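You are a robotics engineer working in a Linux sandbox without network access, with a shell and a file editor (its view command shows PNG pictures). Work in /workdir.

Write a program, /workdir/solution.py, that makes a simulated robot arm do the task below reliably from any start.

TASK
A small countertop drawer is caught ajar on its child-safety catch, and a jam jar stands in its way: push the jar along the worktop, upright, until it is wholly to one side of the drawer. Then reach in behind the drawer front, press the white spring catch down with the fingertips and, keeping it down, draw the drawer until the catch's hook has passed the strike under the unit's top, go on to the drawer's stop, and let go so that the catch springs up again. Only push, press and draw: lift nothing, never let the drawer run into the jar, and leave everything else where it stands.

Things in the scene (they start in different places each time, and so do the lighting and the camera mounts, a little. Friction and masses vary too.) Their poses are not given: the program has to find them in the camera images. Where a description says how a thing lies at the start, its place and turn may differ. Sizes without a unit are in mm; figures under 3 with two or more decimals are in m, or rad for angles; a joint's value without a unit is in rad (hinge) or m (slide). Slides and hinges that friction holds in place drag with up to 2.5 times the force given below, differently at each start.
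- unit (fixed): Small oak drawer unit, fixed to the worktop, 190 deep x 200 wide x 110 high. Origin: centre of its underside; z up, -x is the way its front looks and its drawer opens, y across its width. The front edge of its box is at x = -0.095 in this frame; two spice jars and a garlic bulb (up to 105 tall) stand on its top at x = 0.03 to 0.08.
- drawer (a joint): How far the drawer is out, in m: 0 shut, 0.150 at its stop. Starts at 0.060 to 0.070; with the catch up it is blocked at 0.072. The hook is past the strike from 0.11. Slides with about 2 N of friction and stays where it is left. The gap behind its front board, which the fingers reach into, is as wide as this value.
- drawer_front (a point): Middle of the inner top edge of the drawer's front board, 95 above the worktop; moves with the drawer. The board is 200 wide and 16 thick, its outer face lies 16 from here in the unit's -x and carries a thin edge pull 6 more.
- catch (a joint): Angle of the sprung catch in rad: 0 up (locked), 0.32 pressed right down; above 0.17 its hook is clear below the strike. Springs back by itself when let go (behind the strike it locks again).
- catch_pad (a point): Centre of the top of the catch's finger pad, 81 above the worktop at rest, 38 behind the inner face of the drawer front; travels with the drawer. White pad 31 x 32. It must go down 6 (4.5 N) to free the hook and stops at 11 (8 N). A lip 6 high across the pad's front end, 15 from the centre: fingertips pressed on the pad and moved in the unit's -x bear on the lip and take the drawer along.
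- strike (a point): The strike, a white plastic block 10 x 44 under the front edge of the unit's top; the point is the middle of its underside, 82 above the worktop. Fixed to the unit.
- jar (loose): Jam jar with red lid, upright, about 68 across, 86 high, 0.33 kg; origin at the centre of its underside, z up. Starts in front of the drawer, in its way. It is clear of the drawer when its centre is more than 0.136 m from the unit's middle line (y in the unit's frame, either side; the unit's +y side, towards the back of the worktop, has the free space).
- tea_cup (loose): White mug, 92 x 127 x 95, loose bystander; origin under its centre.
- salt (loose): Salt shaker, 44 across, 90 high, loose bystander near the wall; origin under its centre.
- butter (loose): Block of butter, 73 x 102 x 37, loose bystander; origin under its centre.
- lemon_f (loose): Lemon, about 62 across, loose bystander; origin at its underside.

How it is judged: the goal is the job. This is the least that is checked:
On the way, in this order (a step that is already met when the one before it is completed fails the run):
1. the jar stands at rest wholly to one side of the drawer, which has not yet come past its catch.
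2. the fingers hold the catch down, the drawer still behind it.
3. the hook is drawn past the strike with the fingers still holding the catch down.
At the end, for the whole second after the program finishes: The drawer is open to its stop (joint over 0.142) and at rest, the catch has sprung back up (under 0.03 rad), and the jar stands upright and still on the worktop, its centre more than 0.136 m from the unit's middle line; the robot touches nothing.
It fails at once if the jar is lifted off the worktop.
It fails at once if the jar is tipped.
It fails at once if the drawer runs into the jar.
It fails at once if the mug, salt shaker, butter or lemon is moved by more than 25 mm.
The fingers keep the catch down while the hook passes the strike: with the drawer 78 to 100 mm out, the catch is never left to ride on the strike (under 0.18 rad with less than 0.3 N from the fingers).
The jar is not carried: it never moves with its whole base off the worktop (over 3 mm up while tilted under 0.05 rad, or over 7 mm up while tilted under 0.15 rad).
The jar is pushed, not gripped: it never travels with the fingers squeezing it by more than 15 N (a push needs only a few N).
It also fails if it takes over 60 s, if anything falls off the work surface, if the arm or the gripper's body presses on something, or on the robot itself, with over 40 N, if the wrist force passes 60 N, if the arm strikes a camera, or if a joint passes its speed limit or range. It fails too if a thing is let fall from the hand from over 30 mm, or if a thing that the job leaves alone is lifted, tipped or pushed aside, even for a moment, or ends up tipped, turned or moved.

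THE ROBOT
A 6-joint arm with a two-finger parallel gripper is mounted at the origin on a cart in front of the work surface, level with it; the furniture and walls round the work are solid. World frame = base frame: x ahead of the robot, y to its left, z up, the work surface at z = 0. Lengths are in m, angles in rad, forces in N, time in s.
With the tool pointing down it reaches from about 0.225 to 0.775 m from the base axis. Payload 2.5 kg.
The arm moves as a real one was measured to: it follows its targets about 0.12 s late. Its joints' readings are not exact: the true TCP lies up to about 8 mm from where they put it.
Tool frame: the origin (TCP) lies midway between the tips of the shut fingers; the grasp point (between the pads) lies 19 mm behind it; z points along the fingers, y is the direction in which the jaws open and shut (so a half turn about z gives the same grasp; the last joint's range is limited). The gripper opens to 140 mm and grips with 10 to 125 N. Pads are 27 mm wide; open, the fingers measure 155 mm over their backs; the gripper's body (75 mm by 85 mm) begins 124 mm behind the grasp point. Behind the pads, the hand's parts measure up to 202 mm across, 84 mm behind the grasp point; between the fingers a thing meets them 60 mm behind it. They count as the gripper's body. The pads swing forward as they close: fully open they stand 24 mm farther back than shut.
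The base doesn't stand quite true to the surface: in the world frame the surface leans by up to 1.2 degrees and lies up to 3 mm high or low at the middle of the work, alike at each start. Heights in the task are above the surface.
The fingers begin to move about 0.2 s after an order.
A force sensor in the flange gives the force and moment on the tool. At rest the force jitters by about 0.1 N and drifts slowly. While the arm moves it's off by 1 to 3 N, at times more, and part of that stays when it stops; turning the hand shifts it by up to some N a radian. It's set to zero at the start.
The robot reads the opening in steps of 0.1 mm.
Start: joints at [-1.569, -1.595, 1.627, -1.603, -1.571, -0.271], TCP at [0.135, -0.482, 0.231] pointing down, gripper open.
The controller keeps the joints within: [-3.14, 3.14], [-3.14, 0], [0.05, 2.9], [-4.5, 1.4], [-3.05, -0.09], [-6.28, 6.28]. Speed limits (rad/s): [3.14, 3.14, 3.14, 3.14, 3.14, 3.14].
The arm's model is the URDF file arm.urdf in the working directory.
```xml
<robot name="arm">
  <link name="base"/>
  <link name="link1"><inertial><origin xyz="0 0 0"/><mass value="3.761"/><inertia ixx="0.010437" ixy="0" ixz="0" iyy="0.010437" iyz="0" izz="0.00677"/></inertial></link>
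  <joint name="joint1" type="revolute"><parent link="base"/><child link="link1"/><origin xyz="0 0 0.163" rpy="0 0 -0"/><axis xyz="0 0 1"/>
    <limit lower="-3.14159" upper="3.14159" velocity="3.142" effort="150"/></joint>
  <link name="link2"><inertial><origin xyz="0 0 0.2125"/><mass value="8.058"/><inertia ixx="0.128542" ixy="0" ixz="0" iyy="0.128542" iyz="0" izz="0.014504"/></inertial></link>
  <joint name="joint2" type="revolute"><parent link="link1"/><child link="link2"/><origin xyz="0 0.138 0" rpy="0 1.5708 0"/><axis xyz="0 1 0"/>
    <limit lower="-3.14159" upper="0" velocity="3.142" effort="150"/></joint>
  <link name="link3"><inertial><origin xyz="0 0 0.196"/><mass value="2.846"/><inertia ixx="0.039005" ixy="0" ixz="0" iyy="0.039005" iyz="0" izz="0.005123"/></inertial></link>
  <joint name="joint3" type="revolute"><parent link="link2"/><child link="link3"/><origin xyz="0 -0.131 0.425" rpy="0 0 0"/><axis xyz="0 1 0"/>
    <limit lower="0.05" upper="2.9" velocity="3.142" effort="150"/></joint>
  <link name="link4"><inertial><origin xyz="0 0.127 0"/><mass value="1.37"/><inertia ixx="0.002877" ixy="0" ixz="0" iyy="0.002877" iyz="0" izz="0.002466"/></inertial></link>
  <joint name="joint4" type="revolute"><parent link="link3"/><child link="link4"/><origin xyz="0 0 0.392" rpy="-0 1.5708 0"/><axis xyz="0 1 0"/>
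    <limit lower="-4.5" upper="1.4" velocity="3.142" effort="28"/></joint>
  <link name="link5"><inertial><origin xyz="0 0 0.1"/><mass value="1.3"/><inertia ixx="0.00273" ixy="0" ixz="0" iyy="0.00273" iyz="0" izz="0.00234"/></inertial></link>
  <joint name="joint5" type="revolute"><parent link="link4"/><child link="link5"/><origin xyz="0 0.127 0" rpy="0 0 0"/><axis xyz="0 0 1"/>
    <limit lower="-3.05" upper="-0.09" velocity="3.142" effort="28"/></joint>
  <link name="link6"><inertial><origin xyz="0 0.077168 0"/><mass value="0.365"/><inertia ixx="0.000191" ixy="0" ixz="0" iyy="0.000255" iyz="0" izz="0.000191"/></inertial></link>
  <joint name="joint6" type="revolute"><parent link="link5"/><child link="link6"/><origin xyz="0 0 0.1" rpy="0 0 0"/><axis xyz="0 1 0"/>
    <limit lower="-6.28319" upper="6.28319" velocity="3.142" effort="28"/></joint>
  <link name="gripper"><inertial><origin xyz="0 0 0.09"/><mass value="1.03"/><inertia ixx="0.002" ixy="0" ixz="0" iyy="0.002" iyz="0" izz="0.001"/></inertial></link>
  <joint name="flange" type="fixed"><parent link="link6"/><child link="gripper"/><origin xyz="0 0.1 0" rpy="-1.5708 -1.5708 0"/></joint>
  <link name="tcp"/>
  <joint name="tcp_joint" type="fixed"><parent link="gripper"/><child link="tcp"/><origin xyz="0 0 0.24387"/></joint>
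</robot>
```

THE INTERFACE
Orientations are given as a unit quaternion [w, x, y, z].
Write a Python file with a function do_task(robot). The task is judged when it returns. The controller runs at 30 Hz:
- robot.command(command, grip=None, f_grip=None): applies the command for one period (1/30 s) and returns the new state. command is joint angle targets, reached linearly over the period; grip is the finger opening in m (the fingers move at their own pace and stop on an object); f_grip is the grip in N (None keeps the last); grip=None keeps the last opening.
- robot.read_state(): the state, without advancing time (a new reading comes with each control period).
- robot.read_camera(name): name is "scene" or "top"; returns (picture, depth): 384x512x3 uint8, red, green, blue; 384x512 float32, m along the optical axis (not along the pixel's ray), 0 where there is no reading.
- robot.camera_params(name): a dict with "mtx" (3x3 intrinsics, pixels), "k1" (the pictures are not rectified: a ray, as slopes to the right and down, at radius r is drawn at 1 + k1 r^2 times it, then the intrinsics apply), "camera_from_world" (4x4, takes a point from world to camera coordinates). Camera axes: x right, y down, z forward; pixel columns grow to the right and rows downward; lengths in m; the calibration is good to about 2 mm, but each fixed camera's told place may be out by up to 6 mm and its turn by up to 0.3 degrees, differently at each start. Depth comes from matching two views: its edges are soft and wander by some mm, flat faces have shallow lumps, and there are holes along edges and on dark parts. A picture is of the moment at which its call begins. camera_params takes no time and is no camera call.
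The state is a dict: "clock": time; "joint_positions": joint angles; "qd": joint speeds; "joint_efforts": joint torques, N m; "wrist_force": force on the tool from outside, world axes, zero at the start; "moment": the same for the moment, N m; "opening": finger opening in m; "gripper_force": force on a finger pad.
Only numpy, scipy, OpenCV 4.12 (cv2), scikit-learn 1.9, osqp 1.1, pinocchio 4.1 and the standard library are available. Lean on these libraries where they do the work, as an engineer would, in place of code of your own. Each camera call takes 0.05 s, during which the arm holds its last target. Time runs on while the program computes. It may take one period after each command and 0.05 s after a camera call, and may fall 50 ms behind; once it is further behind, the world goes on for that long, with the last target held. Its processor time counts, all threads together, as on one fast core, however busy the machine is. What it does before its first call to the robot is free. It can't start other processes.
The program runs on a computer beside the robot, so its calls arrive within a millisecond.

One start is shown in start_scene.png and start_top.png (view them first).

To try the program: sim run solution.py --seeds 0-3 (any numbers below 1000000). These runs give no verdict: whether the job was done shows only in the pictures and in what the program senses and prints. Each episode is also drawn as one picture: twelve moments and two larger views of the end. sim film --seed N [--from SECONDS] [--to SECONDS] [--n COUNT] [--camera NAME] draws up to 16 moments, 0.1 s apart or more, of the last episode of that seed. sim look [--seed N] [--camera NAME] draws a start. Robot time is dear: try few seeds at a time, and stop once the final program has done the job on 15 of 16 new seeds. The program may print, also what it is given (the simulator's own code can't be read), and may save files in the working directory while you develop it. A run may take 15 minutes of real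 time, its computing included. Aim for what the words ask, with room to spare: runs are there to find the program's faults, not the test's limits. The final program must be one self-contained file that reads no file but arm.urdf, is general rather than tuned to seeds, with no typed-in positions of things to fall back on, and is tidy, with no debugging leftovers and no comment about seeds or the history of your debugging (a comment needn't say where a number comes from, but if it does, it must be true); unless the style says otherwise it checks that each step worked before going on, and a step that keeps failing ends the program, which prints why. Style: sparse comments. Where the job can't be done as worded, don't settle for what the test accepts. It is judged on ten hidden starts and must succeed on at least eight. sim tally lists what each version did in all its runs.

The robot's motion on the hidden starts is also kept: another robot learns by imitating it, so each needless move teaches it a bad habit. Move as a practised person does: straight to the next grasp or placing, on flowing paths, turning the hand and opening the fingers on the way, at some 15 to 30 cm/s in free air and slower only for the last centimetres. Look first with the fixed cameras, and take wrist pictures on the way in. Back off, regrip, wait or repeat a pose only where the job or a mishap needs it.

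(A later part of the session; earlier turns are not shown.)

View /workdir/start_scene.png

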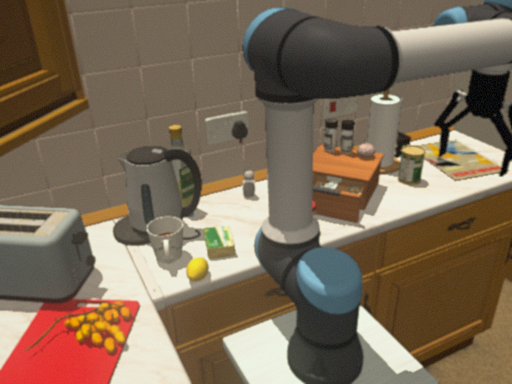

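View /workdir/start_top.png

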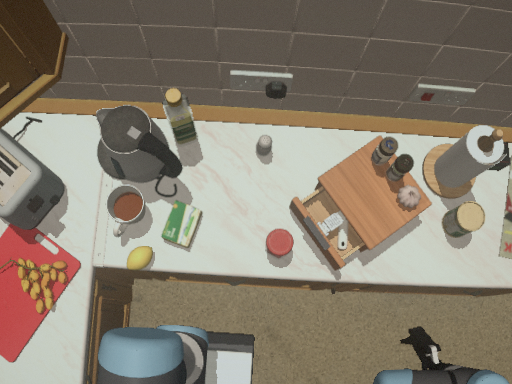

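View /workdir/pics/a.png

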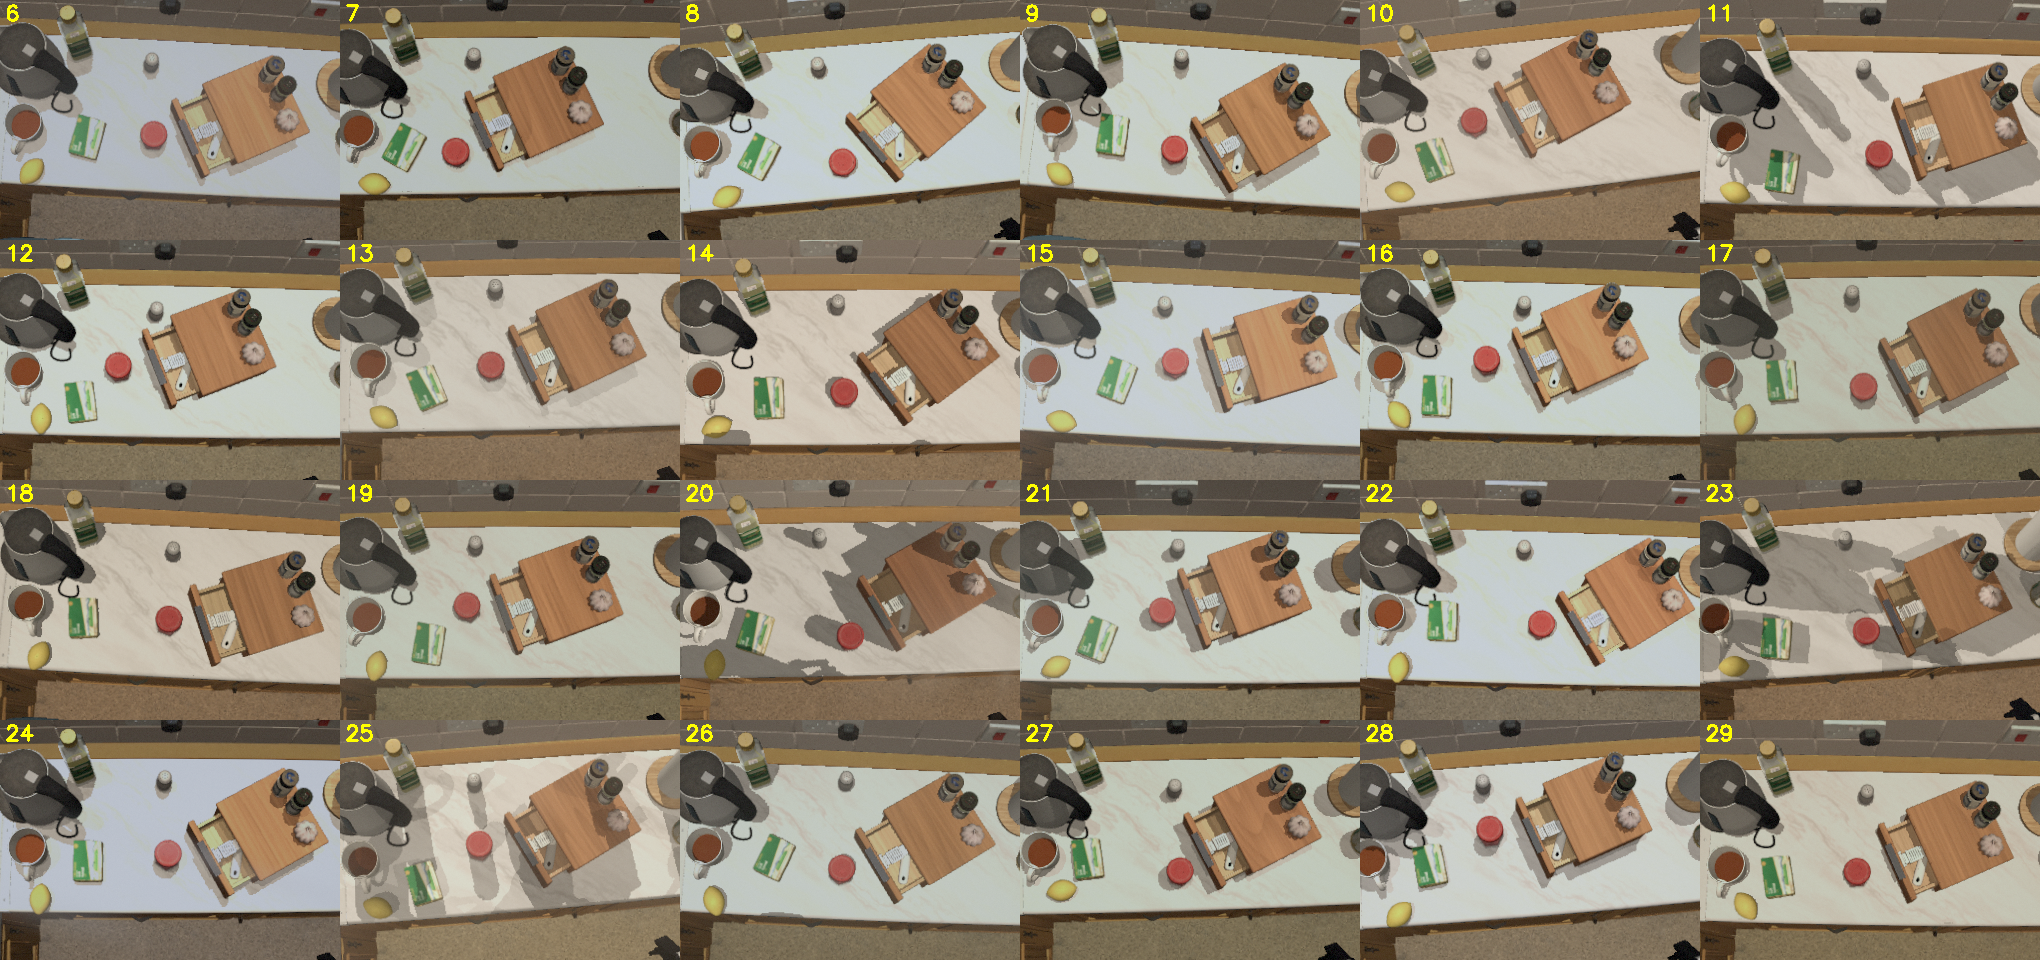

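```bash
cd /workdir; cat > per.py <<'E'
import cv2
import numpy as np
from scipy import ndimage
from scipy.optimize import least_squares
from scipy.spatial import cKDTree

UNIT_HALF = np.array([0.095, 0.100])
UNIT_TOP, BOARD_TOP, PAD_TOP, JAR_TOP = 0.110, 0.095, 0.081, 0.086
BOARD_THICK = 0.016
JAR_RADIUS = 0.034

class StepFailed(Exception):
    pass

def unit_vector(v):
    return v / np.linalg.norm(v)

class Camera:
    def __init__(self, robot, name):
        self.robot, self.name = robot, name
        params = robot.camera_params(name)
        mtx, pose = np.asarray(params["mtx"]), np.linalg.inv(params["camera_from_world"])
        rows, cols = np.mgrid[:384, :512].astype(np.float32)
        x, y = (cols - float(mtx[0, 2])) / float(mtx[0, 0]), (rows - float(mtx[1, 2])) / float(mtx[1, 1])
        drawn, scale = x * x + y * y, 1.0
        for _ in range(8):
            scale = 1 / (1 + params["k1"] * drawn * scale ** 2)
        self.rays = np.dstack([x * scale, y * scale, np.ones_like(x)]) @ pose[:3, :3].T
        self.origin = pose[:3, 3]

    def capture(self, count=1):
        """Colour and world points (NaN without depth), averaged over some pictures."""
        colours, depths = zip(*(self.robot.read_camera(self.name) for _ in range(count)))
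        valid = np.count_nonzero(depths, axis=0)
        depth = np.sum(depths, axis=0) / np.where(valid, valid, np.nan)
        return np.mean(colours, axis=0, dtype=np.float32), self.origin + self.rays * depth[..., None]

    def cast(self, mask, worktop, height):
        """Where the masked pixels' rays meet the plane at a height above the worktop."""
        rays = self.rays[mask]
        return self.origin + rays * ((height - worktop.local(self.origin)[2]) / (rays @ worktop.axes[:, 2]))[:, None]


class Frame:
    def __init__(self, origin, axes):
        self.origin, self.axes = origin, axes

    def world(self, p):
        return self.origin + np.asarray(p) @ self.axes.T

    def local(self, p):
        return (p - self.origin) @ self.axes

    def moved(self, x, y, yaw):
        c, s = np.cos(yaw), np.sin(yaw)
        return Frame(self.world([x, y, 0]), self.axes @ [[c, -s, 0], [s, c, 0], [0, 0, 1]])


def blobs(mask, min_area, size=3):
    mask = cv2.morphologyEx(mask.astype(np.uint8), cv2.MORPH_CLOSE, np.ones((3, 3)))
    mask = cv2.morphologyEx(mask, cv2.MORPH_OPEN, cv2.getStructuringElement(cv2.MORPH_ELLIPSE, (size, size)))
    count, labels, stats, _ = cv2.connectedComponentsWithStats(mask)
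    return [labels == i for i in range(1, count) if stats[i, cv2.CC_STAT_AREA] >= min_area]


def find_worktop(points):
    cloud = points[::3, ::3].reshape(-1, 3)
    cloud = cloud[(np.abs(cloud[:, 2]) < 0.03) & (cloud[:, 0] > 0.25) & (np.hypot(*cloud[:, :2].T) < 0.8)]
    design, inliers = np.c_[cloud[:, :2], np.ones(len(cloud))], slice(None)
    for tolerance in (0.012, 0.008, 0.006, 0.006, 0.006):
        a, b, c = np.linalg.lstsq(design[inliers], cloud[inliers, 2], rcond=None)[0]
        inliers = np.abs(design @ [a, b, c] - cloud[:, 2]) < tolerance
    x, z = unit_vector(np.array([1, 0, a])), unit_vector(np.array([-a, -b, 1]))
    return Frame(np.array([0, 0, c]), np.column_stack([x, np.cross(z, x), z]))


def find_unit(camera, points, worktop):
    """The unit's frame, from the outline of its top and the side on which the drawer front stands."""
    height = worktop.local(points)[..., 2]
    board_level = points[np.abs(height - BOARD_TOP) < 0.012]
    by_clutter = cv2.dilate((height > UNIT_TOP + 0.02).astype(np.uint8), np.ones((11, 11))) > 0
    for mask in blobs(np.abs(height - UNIT_TOP) < 0.012, 3000, 5):
        centre, size, angle = cv2.minAreaRect(worktop.local(camera.cast(mask, worktop, UNIT_TOP))[:, :2].astype(np.float32))
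        if np.abs(np.array(size) - 2 * UNIT_HALF).max() > 0.03:
            continue

        def board_support(frame):
            x, y, _ = frame.local(board_level).T
            return np.sum((x < -0.14) & (x > -0.20) & (np.abs(y) < UNIT_HALF[1]))

        rough = max((worktop.moved(*centre, np.radians(angle + 90 * k)) for k in range(4)), key=board_support)
        rim = mask & (cv2.erode(mask.astype(np.uint8), np.ones((3, 3))) == 0) & ~by_clutter
        outline = camera.cast(rim, worktop, UNIT_TOP)

        def misfit(p):
            return (np.abs(rough.moved(*p[:3]).local(outline)[:, :2]) - UNIT_HALF).max(axis=1) - p[3]

        r=least_squares(misfit, np.zeros(4), loss="cauchy", f_scale=0.002).x
        print(size,r)
        return rough.moved(*r[:3])
    raise StepFailed("the drawer unit is not in view")


def find_drawer(camera, points, unit):
    """How far the drawer is out, from the top of its front board on either side of the pull."""
    x, y, _ = unit.local(camera.cast(np.abs(unit.local(points)[..., 2] - BOARD_TOP) < 0.012, unit, BOARD_TOP)).T
    x = x[(np.abs(y) > 0.055) & (np.abs(y) < 0.09) & (x < -0.12) & (x > -0.28)]
    votes = (np.abs(x[:, None] - x) < BOARD_THICK/2).sum(1)
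    return x

def find_jar(camera, colour, points, unit):
    red, green, blue = np.moveaxis(colour, -1, 0)
    height = unit.local(points)[..., 2]
    for mask in blobs((red > 1.5 * green) & (green - blue < 0.25 * (red - green)), 300):
        lid = unit.local(camera.cast(mask, unit, JAR_TOP))[:, :2]
        centre = lid.mean(axis=0)
        radius = np.sqrt(2 * lid.var(axis=0).sum())
        if abs(radius - JAR_RADIUS) < 0.006 and abs(np.nanmedian(height[mask]) - JAR_TOP) < 0.012:
            print('jar',centre,radius,np.nanmedian(height[mask]))
            return centre
E
cat > v3.py <<'E'
import pickle,time
from per import *
class Fake:
    def __init__(s,d): s.d=d;s.i=0
    def camera_params(s,n): return s.d[n]['p']
    def read_camera(s,n): s.i+=1; return s.d[n]['f'][s.i%3]
def proj(p,X):
    T=p['camera_from_world'];c=X@T[:3,:3].T+T[:3,3];r=c[...,:2]/c[...,2:];r=r*(1+p['k1']*(r**2).sum(-1,keepdims=True));return (r*p['mtx'][0,0]+p['mtx'][:2,2]).astype('f4')
if __name__=='__main__':
  B=[]
  for s in range(6):
    d=pickle.load(open(f'data/s{s}.pkl','rb'));t=time.process_time()
    cam=Camera(Fake(d),'top');col,P=cam.capture(2);w=find_worktop(P);u=find_unit(cam,P,w);j=find_jar(cam,col,P,u)
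    x=find_drawer(cam,P,u);x=x[x>-.195];g=-np.median(x)-.103
    print(s,u.origin,np.degrees(np.arctan2(u.axes[1,0],u.axes[0,0])),g,time.process_time()-t)
    k=1500
    yy,xx=np.mgrid[:400,:600];X=np.dstack([xx/k-.29,.133-yy/k,np.where(xx/k-.29>-.1,.11,.09)])
    o=cv2.remap(col[...,::-1].astype('u1'),proj(d['top']['p'],u.world(X)),None,cv2.INTER_CUBIC)
    f=lambda x,y:(round((x+.29)*k),round((.133-y)*k))
    cv2.rectangle(o,f(-.095,-.1),f(.095,.1),(0,255,0));cv2.rectangle(o,f(-.095-g,-.1),f(-.111-g,.1),(0,255,0));cv2.rectangle(o,f(-.095-g+.0225,-.016),f(-.095-g+.0535,.016),(255,0,0));cv2.circle(o,f(*j),int(.034*k),(0,255,0))
    B.append(o)
  cv2.imwrite('pics/b.png',np.vstack([np.hstack(B[:3]),np.hstack(B[3:])]))
E
python v3.py
```

View /workdir/pics/b.png

```text
(0.20642638206481934, 0.19072607159614563) [ 2.14127632e-03 -3.31014749e-05  4.41202916e-03 -4.17647998e-04]
jar [-0.24520229  0.03050258] 0.032462027485842274 0.08178529877968664
0 [ 5.02613202e-01 -3.25932744e-01  3.06396102e-04] -71.88911338568415 0.06710971923848315 0.03733033600000002
(0.20986689627170563, 0.1931605041027069) [ 0.00169442  0.00094115 -0.01434881  0.00010398]
jar [-0.2536334   0.05237424] 0.032294218902956286 0.08203174197919193
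1 [ 0.53567153 -0.28779237 -0.00431639] -52.571471914805755 0.0639475814445468 0.028166125000000042
(0.20815406739711761, 0.1926720291376114) [ 0.0034893  -0.00072646 -0.00563794  0.00081847]
jar [-0.25056822 -0.00162439] 0.03262481955106775 0.08255281802350584
2 [ 0.54631303 -0.31826516 -0.00137934] -69.02860277586174 0.06756997682958833 0.027172419000000003
(0.20840518176555634, 0.19490157067775726) [ 0.00148783 -0.00034609 -0.01015577  0.00061812]
jar [-0.25456803  0.02110105] 0.03201000772170167 0.08538599248670875
3 [ 0.52361578 -0.39807351 -0.0048722 ] -59.88783283759932 0.06138461118552567 0.02188109700000007
(0.20948095619678497, 0.19145013391971588) [ 0.00416992 -0.00023909  0.01471978  0.001321  ]
jar [-0.25568026  0.05474668] 0.03276640847120196 0.0832057581358469
4 [ 0.53640602 -0.42364778 -0.01182578] -69.08769427361328 0.06826831870993093 0.025871841000000062
(0.2088058739900589, 0.19532592594623566) [0.00155776 0.00071458 0.00914165 0.0004401 ]
jar [-0.25735591  0.01491408] 0.033038745556080155 0.08481232098503896
5 [ 0.56336483 -0.41349011 -0.01273177] -65.8432524745487 0.06383069597369294 0.022856717999999887
```

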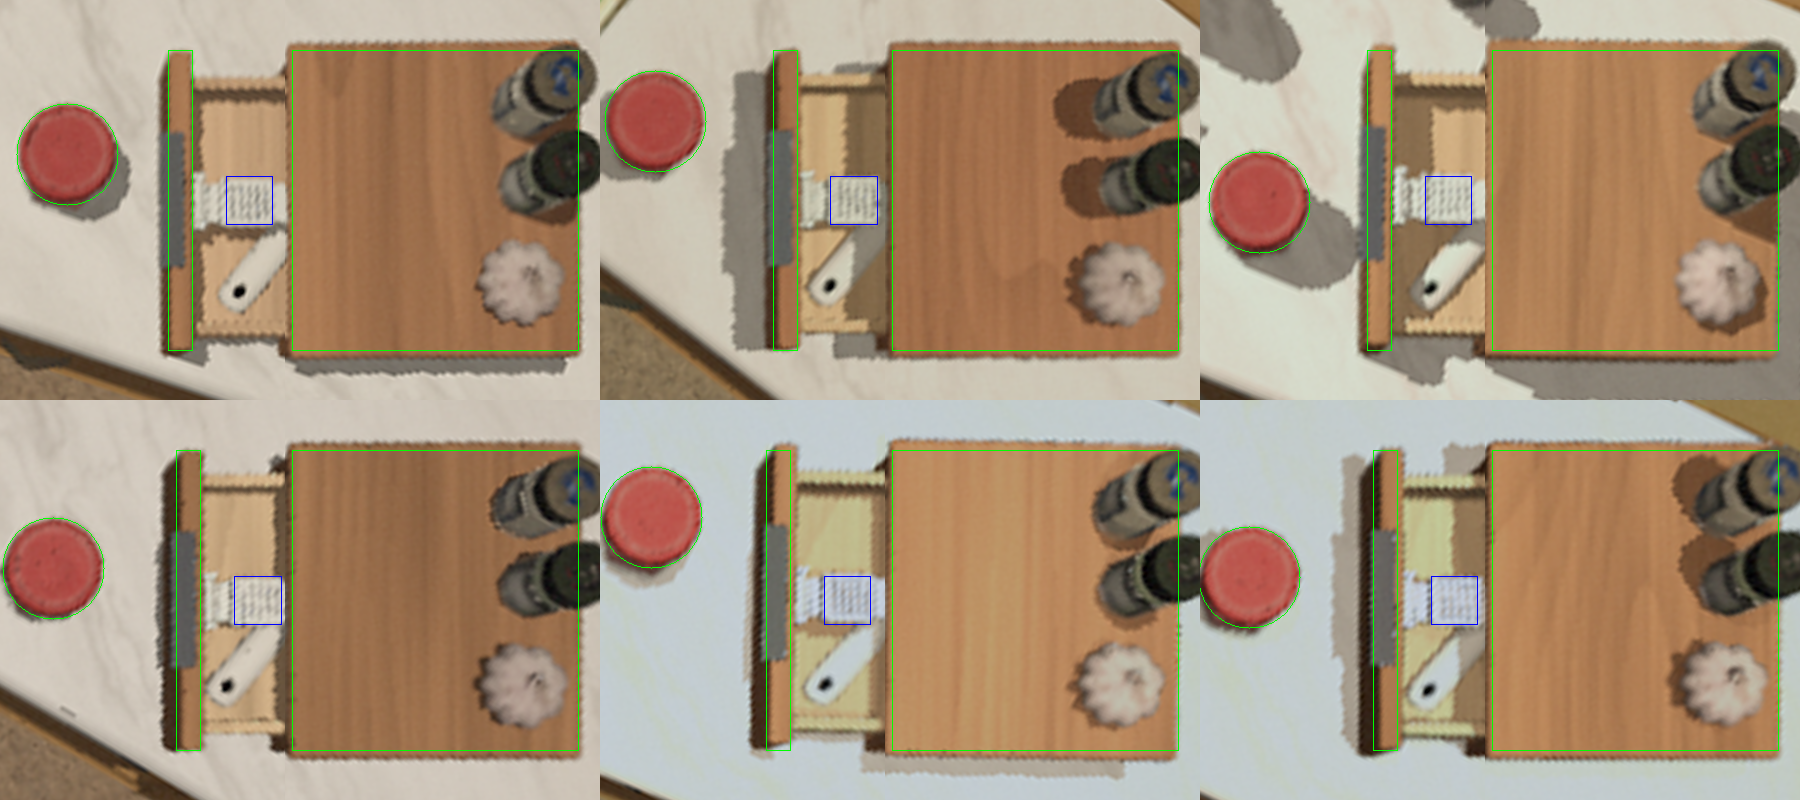

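```bash
cd /workdir; python - <<'E'
s=open('per.py').read()
s=s.replace("- UNIT_HALF).max(axis=1) - p[3]","- UNIT_HALF - p[3:]).max(axis=1)").replace("np.zeros(4)","np.zeros(5)")
open('per.py','w').write(s)
open('t1.py','w').write(s+'''
import pinocchio as pin, pickle, time
from scipy.spatial.transform import Rotation
DT=1/30
class Arm:
    def __init__(s,robot):
        s.model=pin.buildModelFromUrdf('arm.urdf');s.data=s.model.createData();s.f=s.model.getFrameId('tcp')
        s.robot=robot;s.state=robot.read_state();s.q=np.array(s.state['joint_positions']);T=s.fk(s.q);s.p,s.R=T.translation,T.rotation;s.log=[]
    def fk(s,q):
        pin.framesForwardKinematics(s.model,s.data,q);return s.data.oMf[s.f].copy()
    def step(s,p,R=None,grip=None):
        R=s.R if R is None else R
        for _ in range(3):
            T=s.fk(s.q);e=np.r_[p-T.translation,pin.log3(R@T.rotation.T)]
            s.q=s.q+np.linalg.solve(pin.computeFrameJacobian(s.model,s.data,s.q,s.f,pin.LOCAL_WORLD_ALIGNED),e)
        s.p,s.R=p,R;s.state=s.robot.command(s.q,grip,60)
        s.log.append(np.r_[s.state['clock'],p,s.fk(s.state['joint_positions']).translation,s.state['wrist_force'],s.state['moment'],s.state['opening'],s.state['gripper_force']])
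    def follow(s,legs,grip=None):
        R0=s.R;K=[np.r_[s.p,0,0,0]];T=[0]
        for p,R,v in legs:
            k=np.r_[p,pin.log3(R@R0.T)];T.append(T[-1]+max(np.linalg.norm(k[:3]-K[-1][:3])/v,np.linalg.norm(k[3:]-K[-1][3:])/1.2));K.append(k)
        t=np.arange(DT,T[-1]+DT,DT);P=np.column_stack([np.interp(t,T,c) for c in np.array(K).T]);w=np.hanning(13)[1:-1];w/=w.sum()
        P=np.column_stack([np.convolve(np.pad(c,len(w)-1,'edge'),w,'valid') for c in P.T])
        for k in P:s.step(k[:3],pin.exp3(k[3:])@R0,grip)
def do_task(robot):
    a=Arm(robot);cam=Camera(robot,'top');col,P=cam.capture(2);w=find_worktop(P);u=find_unit(cam,P,w);j=find_jar(cam,col,P,u)
    x=find_drawer(cam,P,u);x=x[x>-.195];g=-np.median(x)-.103
    D=dict(u=(u.origin,u.axes),j=j,g=g,shots=[],p={n:robot.camera_params(n) for n in('top','scene')})
    def shot(): D['shots'].append((robot.read_state(),robot.read_camera('top'),robot.read_camera('scene')))
    y=u.axes[:,0]*np.sign(u.axes[:,0]@a.R[:,1]);z=-u.axes[:,2];R=np.column_stack([np.cross(y,z),y,z]);print(a.R,R,g)
    Rt=pin.exp3(u.axes[:,0]*.15)@R
    W=lambda x,y,z:u.world([x,y,z])
    a.follow([(W(j[0],j[1]-.11,.14),Rt,.28),(W(j[0],j[1]-.07,.025),Rt,.18),(W(j[0],.16-.042,.025),Rt,.08)],.036)
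    shot()
    px=-.095-g+.038
    a.follow([(W(j[0],.10,.035),Rt,.12),(W(j[0],.07,.14),R,.25),(W(px,0,.14),R,.25),(W(px,0,.125),R,.08)],None)
    for _ in range(20):a.step(a.p,grip=0)
    shot()
    f0=a.state['wrist_force'];F=lambda:(a.state['wrist_force']-f0)@u.axes
    while F()[2]<13 and u.local(a.p)[2]>.05:a.step(a.p+z*DT*(.025 if F()[2]<2 else .006))
    for _ in range(10):a.step(a.p)
    shot()
    while F()[0]<14 and u.local(a.p)[0]>-.23:a.step(a.p-u.axes[:,0]*DT*(.05 if u.local(a.p)[0]>-.2 else .012)+z*DT*np.clip(.0002*(15-F()[2]),-.01,.01))
    for _ in range(8):a.step(a.p)
    shot()
    a.follow([(a.p-z*.015,R,.03),(a.p-z*.08,R,.2)])
    shot()
    D['log']=np.array(a.log);pickle.dump(D,open('data/t1.pkl','wb'))
''')
E
sim run t1.py --seeds 3
```

```text
seed 3: ran (16.17 s)
  peaks (forces smoothed over 0.04 s; joint_speed as a share of its limit): {'wrist_N': 22.61, 'joint_speed': 0.5}
  printed:
    (0.20890218019485474, 0.19475699961185455) [ 0.00105049  0.00118943 -0.02281277 -0.00032338  0.00014418]
    jar [-0.25375911  0.02212928] 0.03198261640244037 0.08488650462189987
    [[ 2.69425094e-01 -9.63021349e-01  4.78391433e-06]
     [-9.63021349e-01 -2.69425094e-01  2.69600696e-06]
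     [-1.30740570e-06 -5.33338356e-06 -1.00000000e+00]] [[-0.86264418 -0.50573786  0.00861577]
     [-0.50565343  0.86267539  0.01028515]
     [-0.01263421  0.00451583 -0.99990999]] 0.06093619517665226
seed 3 drawn, picture: /workdir/pics/film_7_3.png
1 run
```

View /workdir/pics/film_7_3.png

```bash
cd /workdir; cat > v4.py <<'E'
import pickle
from per import *
np.set_printoptions(suppress=True,precision=1,linewidth=200)
D=pickle.load(open('data/t1.pkl','rb'));u=Frame(*D['u'])
for r in D['log'][60::4]:print('%.2f'%r[0],u.local(r[1:4])*1e3,u.local(r[4:7])*1e3,r[7:10]@u.axes,round(r[13]*1e3,1),round(r[14],1))
cv2.imwrite('pics/a.png',np.vstack([np.hstack([D['shots'][i][k][0] for i in(0,1,2,4)]) for k in(1,2)])[...,::-1])
E
python v4.py
```

View /workdir/pics/a.png

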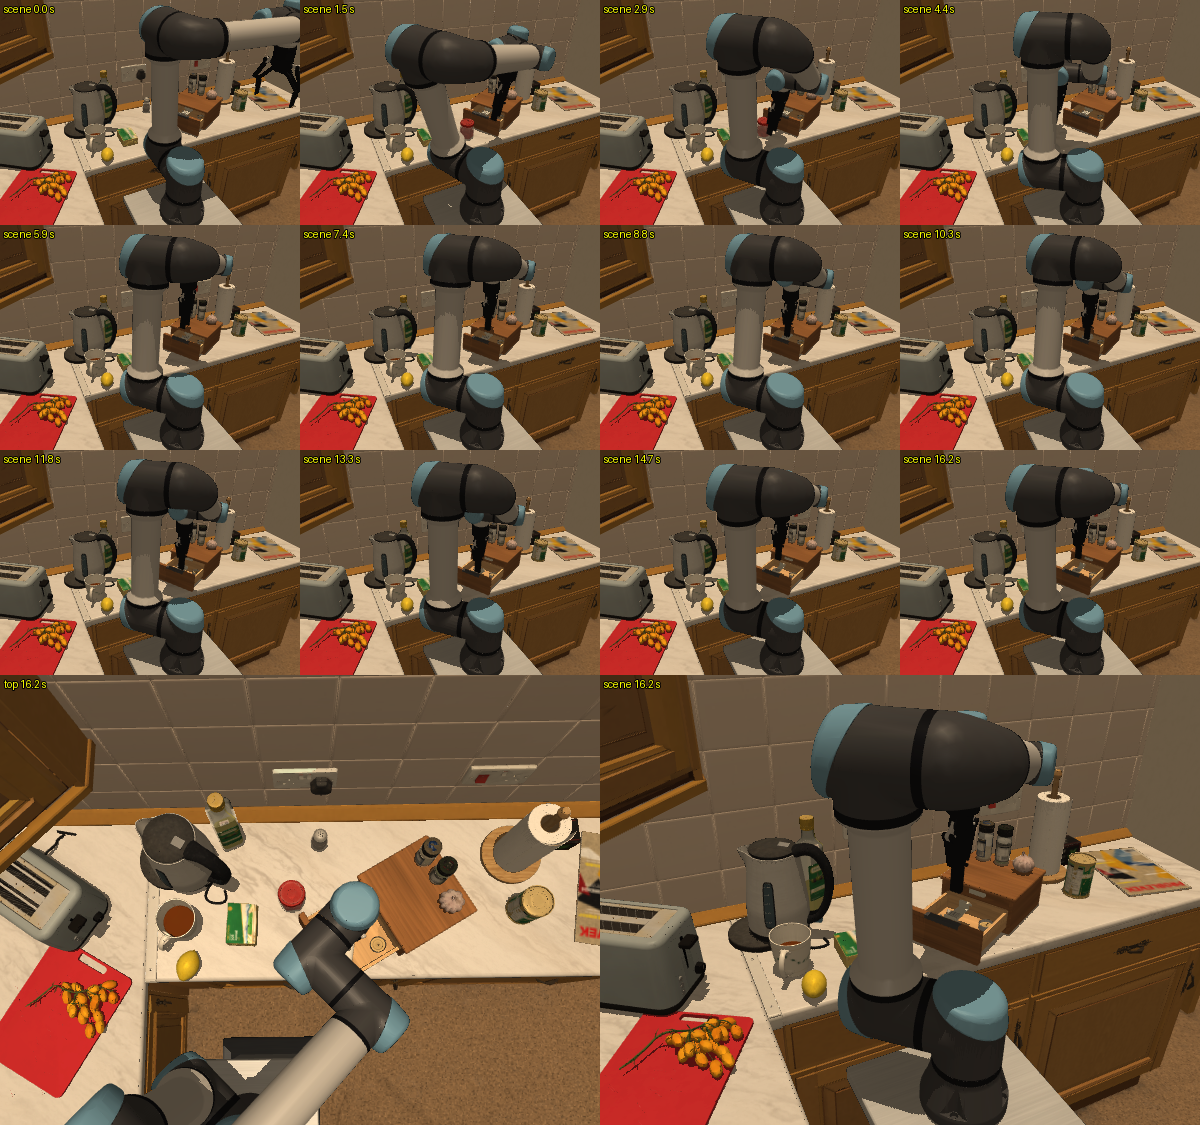

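```text
2.13 [-253.8  -46.5   29.2] [-253.6  -53.7   43.2] [ 1.5 -1.7 -0.4] 36.0 0.0
2.27 [-253.8  -36.3   25. ] [-253.9  -44.8   29.3] [ 1.8 -0.6 -0.7] 36.0 0.0
2.40 [-253.8  -25.6   25. ] [-253.9  -34.6   25.5] [ 1.6 -1.5  0.5] 36.0 0.0
2.53 [-253.8  -15.    25. ] [-253.7  -24.    25. ] [ 1.2 -1.5  0.3] 36.0 0.0
2.67 [-253.8   -4.3   25. ] [-253.7  -13.4   25. ] [ 0.9 -0.9 -2. ] 36.0 0.1
2.80 [-253.8    6.4   25. ] [-253.7   -2.7   25. ] [ 2.  -2.1 -0.6] 36.0 0.3
2.93 [-253.8   17.    25. ] [-253.7    7.9   25. ] [ 0.9 -1.6 -0.6] 36.0 0.3
3.07 [-253.8   27.7   25. ] [-253.7   18.6   25. ] [ 1.1 -2.3  0.2] 36.0 0.3
3.20 [-253.8   38.4   25. ] [-253.7   29.3   25. ] [ 1.3 -1.4 -0.3] 36.0 0.3
3.33 [-253.8   49.    25. ] [-253.7   39.9   25. ] [ 1.9 -1.9 -0.2] 36.0 0.3
3.47 [-253.8   59.7   25. ] [-253.7   50.6   25. ] [ 1.  -1.8 -0.5] 36.0 0.3
3.60 [-253.8   70.4   25. ] [-253.7   61.3   25. ] [ 0.9 -2.1 -0.1] 36.0 0.3
3.73 [-253.8   81.    25. ] [-253.7   71.9   25. ] [ 1.3 -1.4  0.5] 36.0 0.3
3.87 [-253.8   91.7   25. ] [-253.7   82.6   25. ] [ 0.7 -2.  -0.2] 36.0 0.3
4.00 [-253.8  102.4   25. ] [-253.7   93.3   25. ] [ 1.9 -1.5  0.4] 36.0 0.4
4.13 [-253.8  112.4   25. ] [-253.7  103.9   25. ] [ 1.7 -1.6 -0.2] 36.0 0.4
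4.27 [-253.8  117.5   25. ] [-253.7  113.    25. ] [ 1.4 -0.4 -0.2] 36.0 0.3
4.50 [-253.8  114.5   26.9] [-253.7  117.8   25. ] [ 1.2 -2.   0.6] 36.0 0.4
4.63 [-253.8  112.9   27.8] [-253.8  115.1   26.6] [ 0.6 -0.5 -0.5] 36.0 0.0
4.77 [-253.8  104.3   35.5] [-253.8  111.1   29. ] [ 0.7 -0.3 -1.4] 36.0 0.0
4.90 [-253.8   93.6   58.4] [-254.   102.    39.6] [ 0.6 -1.1 -2.7] 36.0 0.0
5.03 [-253.8   84.3   89.9] [-253.7   92.1   63.9] [ 1.5 -0.2 -2.6] 36.0 0.0
5.17 [-252.5   74.9  120.6] [-253.3   83.    94.8] [ 1.5 -0.1 -1.5] 36.0 0.0
5.30 [-238.8   62.9  137.9] [-249.5   73.3  123.1] [ 0.2  0.3 -0.2] 36.0 0.0
5.43 [-211.2   48.1  140. ] [-232.9   60.9  137.3] [-0.1  0.5  1.1] 36.0 0.0
5.57 [-181.6   32.8  140. ] [-206.1   46.   139.9] [ 1.   0.4 -0. ] 36.0 0.0
5.70 [-152.    17.5  140. ] [-176.8   30.7  140.1] [-0.5 -0.2  0.2] 36.0 0.0
5.83 [-127.     4.7  138.3] [-147.8   15.7  139.9] [ 1.8 -0.9 -0.7] 36.0 0.0
5.97 [-118.2    0.2  131.2] [-126.3    4.4  136.9] [ 1.4 -0.5  0.5] 36.0 0.0
6.10 [-117.9    0.   125.7] [-119.1    0.5  130.1] [ 1.8 -0.7 -0.4] 36.0 0.0
6.23 [-117.9    0.   125. ] [-118.1   -0.   125.8] [ 1.2 -1.2  0. ] 36.0 0.0
6.37 [-117.9    0.   125. ] [-118.    -0.   125.1] [ 1.4 -0.6 -0. ] 36.0 0.0
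6.50 [-117.9    0.   125. ] [-117.9   -0.   125. ] [ 1.  -0.2  0.1] 22.0 0.0
6.63 [-117.9    0.   125. ] [-117.9   -0.   125. ] [1.1 0.1 0.3] 0.0 0.0
6.77 [-117.9    0.   125. ] [-117.9    0.   125. ] [ 1.2 -0.3  0.2] 0.0 0.0
6.90 [-117.9    0.   125. ] [-117.9   -0.   125. ] [ 1.4 -0.5  0.1] 0.0 0.0
7.13 [-117.9    0.   121.7] [-117.9    0.   124.1] [ 1.5 -0.4 -0.4] 0.0 0.0
7.27 [-117.9    0.   118.3] [-117.9    0.   121.1] [ 1.3 -0.6 -0.1] 0.0 0.0
7.40 [-117.9    0.   115. ] [-117.9    0.   117.8] [ 1.1 -0.8 -0.5] 0.0 0.0
7.53 [-117.9   -0.   111.7] [-117.9    0.   114.5] [ 1.7 -0.2 -0.3] 0.0 0.0
7.67 [-117.9   -0.   108.3] [-117.9    0.   111.1] [ 1.1 -0.5  0.4] 0.0 0.0
7.80 [-117.9   -0.   105. ] [-117.9   -0.   107.8] [ 1.8 -1.1 -0.3] 0.0 0.0
7.93 [-117.9   -0.   101.7] [-117.9    0.   104.5] [ 1.3 -0.6  0.5] 0.0 0.0
8.07 [-117.9   -0.    98.3] [-117.9   -0.   101.1] [ 1.4 -0.5  0.1] 0.0 0.0
8.20 [-117.9   -0.    95. ] [-117.9   -0.    97.8] [ 1.5 -0.9 -0.5] 0.0 0.0
8.33 [-117.9   -0.    91.7] [-117.9   -0.    94.5] [ 1.8 -0.4 -0.3] 0.0 0.0
8.47 [-117.9   -0.    88.3] [-117.9   -0.    91.1] [ 1.3 -0.8 -0. ] 0.0 0.0
8.60 [-117.9   -0.    85. ] [-117.9    0.    87.8] [ 1.1 -0.2 -0.2] 0.0 0.0
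8.73 [-117.9   -0.    81.7] [-117.9   -0.    84.5] [ 0.7 -0.7 -0.3] 0.0 0.0
8.87 [-117.9   -0.    78.3] [-117.9    0.    81.1] [ 1.1 -1.  -0.7] 0.0 0.0
9.00 [-117.9   -0.    75. ] [-117.9    0.    77.8] [ 1.9 -0.1 -0.3] 0.0 0.0
9.13 [-117.9   -0.    71.7] [-118.     0.    74.5] [-0.1 -0.8  1.3] 0.0 0.9
9.27 [-117.9   -0.    70.2] [-118.2    0.    71.5] [-2.  -1.4  3.9] 0.0 1.9
9.40 [-117.9   -0.    69.4] [-118.1    0.1   70.3] [-2.4 -1.4  4.9] 0.0 2.2
9.53 [-117.9   -0.    68.6] [-118.1    0.1   69.5] [-3.  -1.1  6.1] 0.0 2.4
9.67 [-117.9   -0.    67.8] [-118.1    0.1   68.7] [-2.9 -0.9  6.5] 0.0 2.7
9.80 [-117.9    0.    67. ] [-118.1    0.1   68. ] [-3.1 -1.   7. ] 0.0 2.9
9.93 [-117.9    0.    66.2] [-118.1    0.1   67.2] [-3.1 -1.5  8.1] 0.0 3.1
10.07 [-117.9    0.    65.4] [-118.     0.2   66.6] [-5.9 -1.1 13. ] 0.0 5.2
10.20 [-117.9    0.    65.2] [-117.8    0.2   66.4] [-8.4 -2.7 19.9] 0.0 7.7
10.33 [-117.9    0.    65.2] [-117.8    0.2   66.3] [-8.9 -2.2 20. ] 0.0 7.9
10.57 [-119.6    0.    65.3] [-117.8    0.2   66.4] [-8.9 -2.6 20.2] 0.0 7.9
10.70 [-126.3    0.    65.2] [-120.1    0.1   66.1] [7.3 0.1 3.6] -0.0 2.6
10.83 [-132.9    0.    64.9] [-126.3    0.1   65.9] [ 5.8 -0.2  3.9] -0.0 2.7
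10.97 [-139.6   -0.    64.6] [-132.9    0.1   65.6] [6.6 0.1 3.6] -0.0 2.8
11.10 [-146.3   -0.    64.3] [-139.6    0.1   65.3] [7.  0.3 3.9] -0.0 2.9
11.23 [-152.9   -0.    64. ] [-146.2    0.1   65. ] [ 6.9 -0.6  4.4] -0.0 3.0
11.37 [-159.6   -0.    63.7] [-152.9    0.1   64.7] [6.4 0.3 5. ] -0.0 3.1
11.50 [-166.3   -0.    63.4] [-159.5    0.2   64.5] [ 6.4 -0.2  5.5] -0.0 3.8
11.63 [-172.9   -0.    63.1] [-166.     0.2   64.4] [ 6.9 -0.6  8.3] -0.0 4.8
11.77 [-179.6   -0.    63. ] [-172.5    0.2   64.3] [ 7.2 -1.   9.6] -0.0 5.6
11.90 [-186.3   -0.    62.8] [-179.1    0.2   64.2] [ 6.9 -0.3 10.8] -0.0 6.2
12.03 [-192.9   -0.    62.7] [-185.6    0.2   64.1] [ 6.8 -0.8 11.8] -0.0 6.8
12.17 [-199.6   -0.    62.6] [-192.2    0.2   64.1] [ 7.2 -0.7 12.9] -0.0 7.2
12.30 [-202.5   -0.    62.6] [-198.2    0.2   64.1] [ 5.7 -1.4 14.1] -0.0 7.6
12.43 [-204.1   -0.    62.6] [-200.8    0.2   64.1] [ 6.3 -1.2 14.5] -0.0 7.9
12.57 [-205.7   -0.    62.6] [-202.5    0.3   64.1] [ 6.3 -0.7 15. ] -0.0 8.1
12.70 [-207.3   -0.    62.6] [-204.1    0.3   64.1] [ 6.3 -1.5 14.8] -0.0 8.1
12.83 [-208.9   -0.    62.6] [-205.7    0.3   64.1] [ 6.5 -1.5 15.3] -0.0 8.2
12.97 [-210.5   -0.    62.6] [-207.3    0.3   64.1] [ 6.5 -1.  14.5] -0.0 8.2
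13.10 [-212.1    0.    62.6] [-208.8    0.3   64.1] [ 6.3 -1.2 15.2] -0.0 8.3
13.23 [-213.7    0.    62.5] [-209.6    0.2   64.3] [17.4 -0.2  6.9] -0.1 6.1
13.37 [-213.7    0.    62.5] [-210.3    0.2   64.4] [19.1 -0.   6.8] -0.1 6.5
13.50 [-213.7    0.    62.5] [-210.4    0.2   64.4] [19.7  0.1  6.5] -0.1 6.5
13.73 [-213.7    0.    63.7] [-210.8    0.1   64.8] [16.5 -0.6  5.7] -0.1 5.3
13.87 [-213.7    0.    65.7] [-211.4    0.1   65.3] [12.4 -0.5  4.1] -0.0 4.2
14.00 [-213.7    0.    69.5] [-212.3    0.    67.3] [ 8.1 -0.8  3.2] -0.0 2.8
14.13 [-213.7    0.    73.5] [-212.7    0.    70.8] [ 5.3 -1.   1.9] -0.0 1.9
14.27 [-213.7    0.    82.5] [-213.3   -0.    75.1] [ 1.5 -1.1 -1. ] -0.0 0.4
14.40 [-213.7    0.   104.2] [-213.9   -0.1   86.5] [ 1.4 -0.9 -2.1] -0.0 0.0
14.53 [-213.7    0.   129. ] [-213.6    0.   108.7] [ 0.8 -0.7 -0.9] -0.0 0.0
14.67 [-213.7    0.   141.4] [-213.3    0.1  130.7] [ 1.3  0.  -0.1] -0.0 0.0
```

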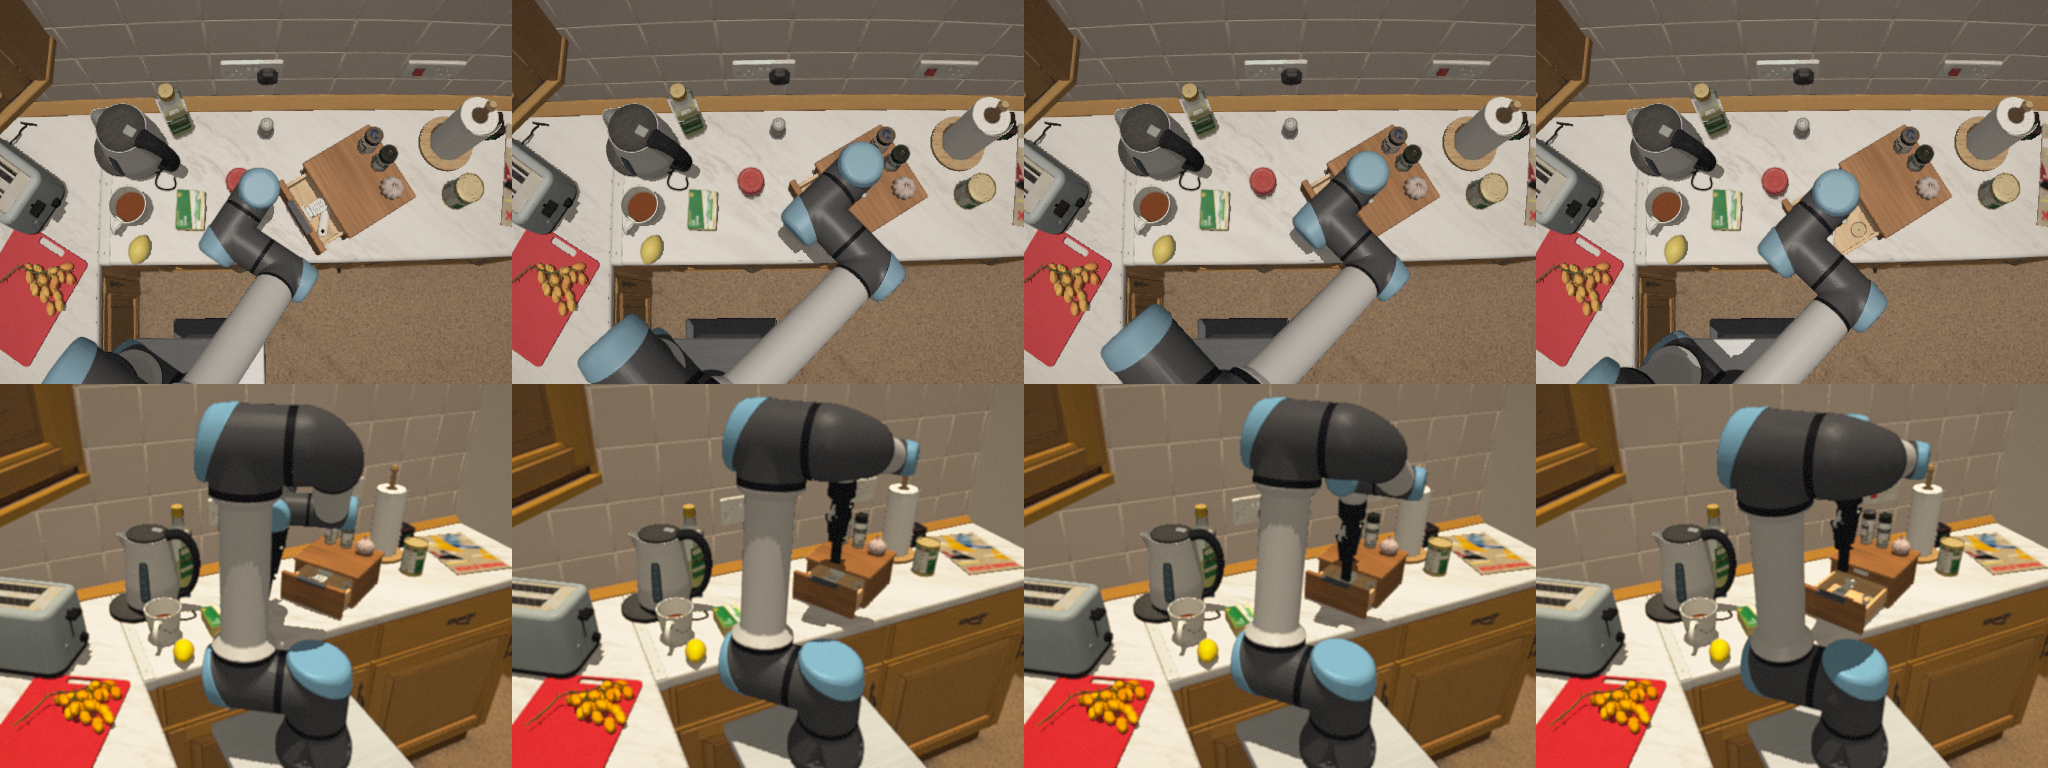

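```bash
cd /workdir; cat > v5.py <<'E'
import pickle
from t1 import *
from v3 import proj
np.set_printoptions(suppress=True,precision=1,linewidth=200)
D=pickle.load(open('data/t1.pkl','rb'));u=Frame(*D['u']);B=[];C=[]
class F:
    def camera_params(s,n):return D['p'][n]
    def read_camera(s,n):return sh[1]
    def read_state(s):return sh[0]
for sh in D['shots']:
    a=Arm(F());cam=Camera(F(),'top');col,P=cam.capture();tool=Frame(a.p,np.column_stack([a.R[:,1],a.R[:,0],-a.R[:,2]]));L=tool.local(P)
    r,g,b=np.moveaxis(col,-1,0)
    al=np.ones(r.shape,bool);Q=tool.local(cam.cast(al,tool,.39)).reshape(384,512,3)
    m=blobs((b>1.2*r)&(g>1.1*r)&(b>50)&(np.hypot(Q[...,0],Q[...,1])<.06),500)[0]
    inner=cv2.erode(m.astype('u1'),np.ones((15,15)))>0;h=np.nanmedian(L[inner][:,2])
    q=tool.local(cam.cast(m,tool,h-.01))
    print(h*1e3,q.mean(0)*1e3,np.sqrt(2*q.var(0).sum())*1e3,np.sqrt(np.linalg.eigvalsh(np.cov(q[:,:2].T)))*2e3,np.nanmean(L[m],0)*1e3);find_jar(cam,col,P,u)
    c=proj(D['p']['top'],tool.world([0,0,h])).astype(int);sl=np.s_[c[1]-32:c[1]+32,c[0]-32:c[0]+32]
    B.append(np.vstack([col[sl][...,::-1].astype('u1'),cv2.applyColorMap(np.clip(np.nan_to_num(L[sl][...,2]-h+.04)*5000,0,255).astype('u1'),cv2.COLORMAP_TURBO)*m[sl][...,None]]))
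    C.append(cv2.resize(sh[2][0][110:250,270:410,::-1],(384,384),interpolation=cv2.INTER_CUBIC))
cv2.imwrite('pics/b.png',np.vstack([cv2.resize(np.hstack(B),None,fx=6,fy=6,interpolation=0),np.hstack(C)]))
E
python v5.py
```

View /workdir/pics/b.png

```text
405.10413517741705 [ -2.1   1.7 395.1] 37.42241176392743 [37.3 37.6] [ -0.6   2.8 402. ]
407.13799060940585 [  0.3   3.4 397.1] 38.12569123014109 [37.6 38.7] [  2.9   4.8 403.7]
jar [-0.2  0.2] 0.032705532446409336 0.08281838157298704
406.3870443554584 [ -0.6   3.4 396.4] 37.976964928064575 [37.7 38.3] [  2.6   4.2 402.1]
jar [-0.2  0.2] 0.032803692690950834 0.0827321396330287
407.07978930462014 [ -1.2   3.9 397.1] 37.427300160226565 [37.1 37.7] [  0.9   5.2 402.9]
jar [-0.2  0.2] 0.03259016854102018 0.08265337776622947
406.4939372371806 [  0.2   3.7 396.5] 37.57817840757656 [37.2 38. ] [  2.3   4.8 403.7]
jar [-0.2  0.2] 0.03271349499556894 0.08302480322350493
```

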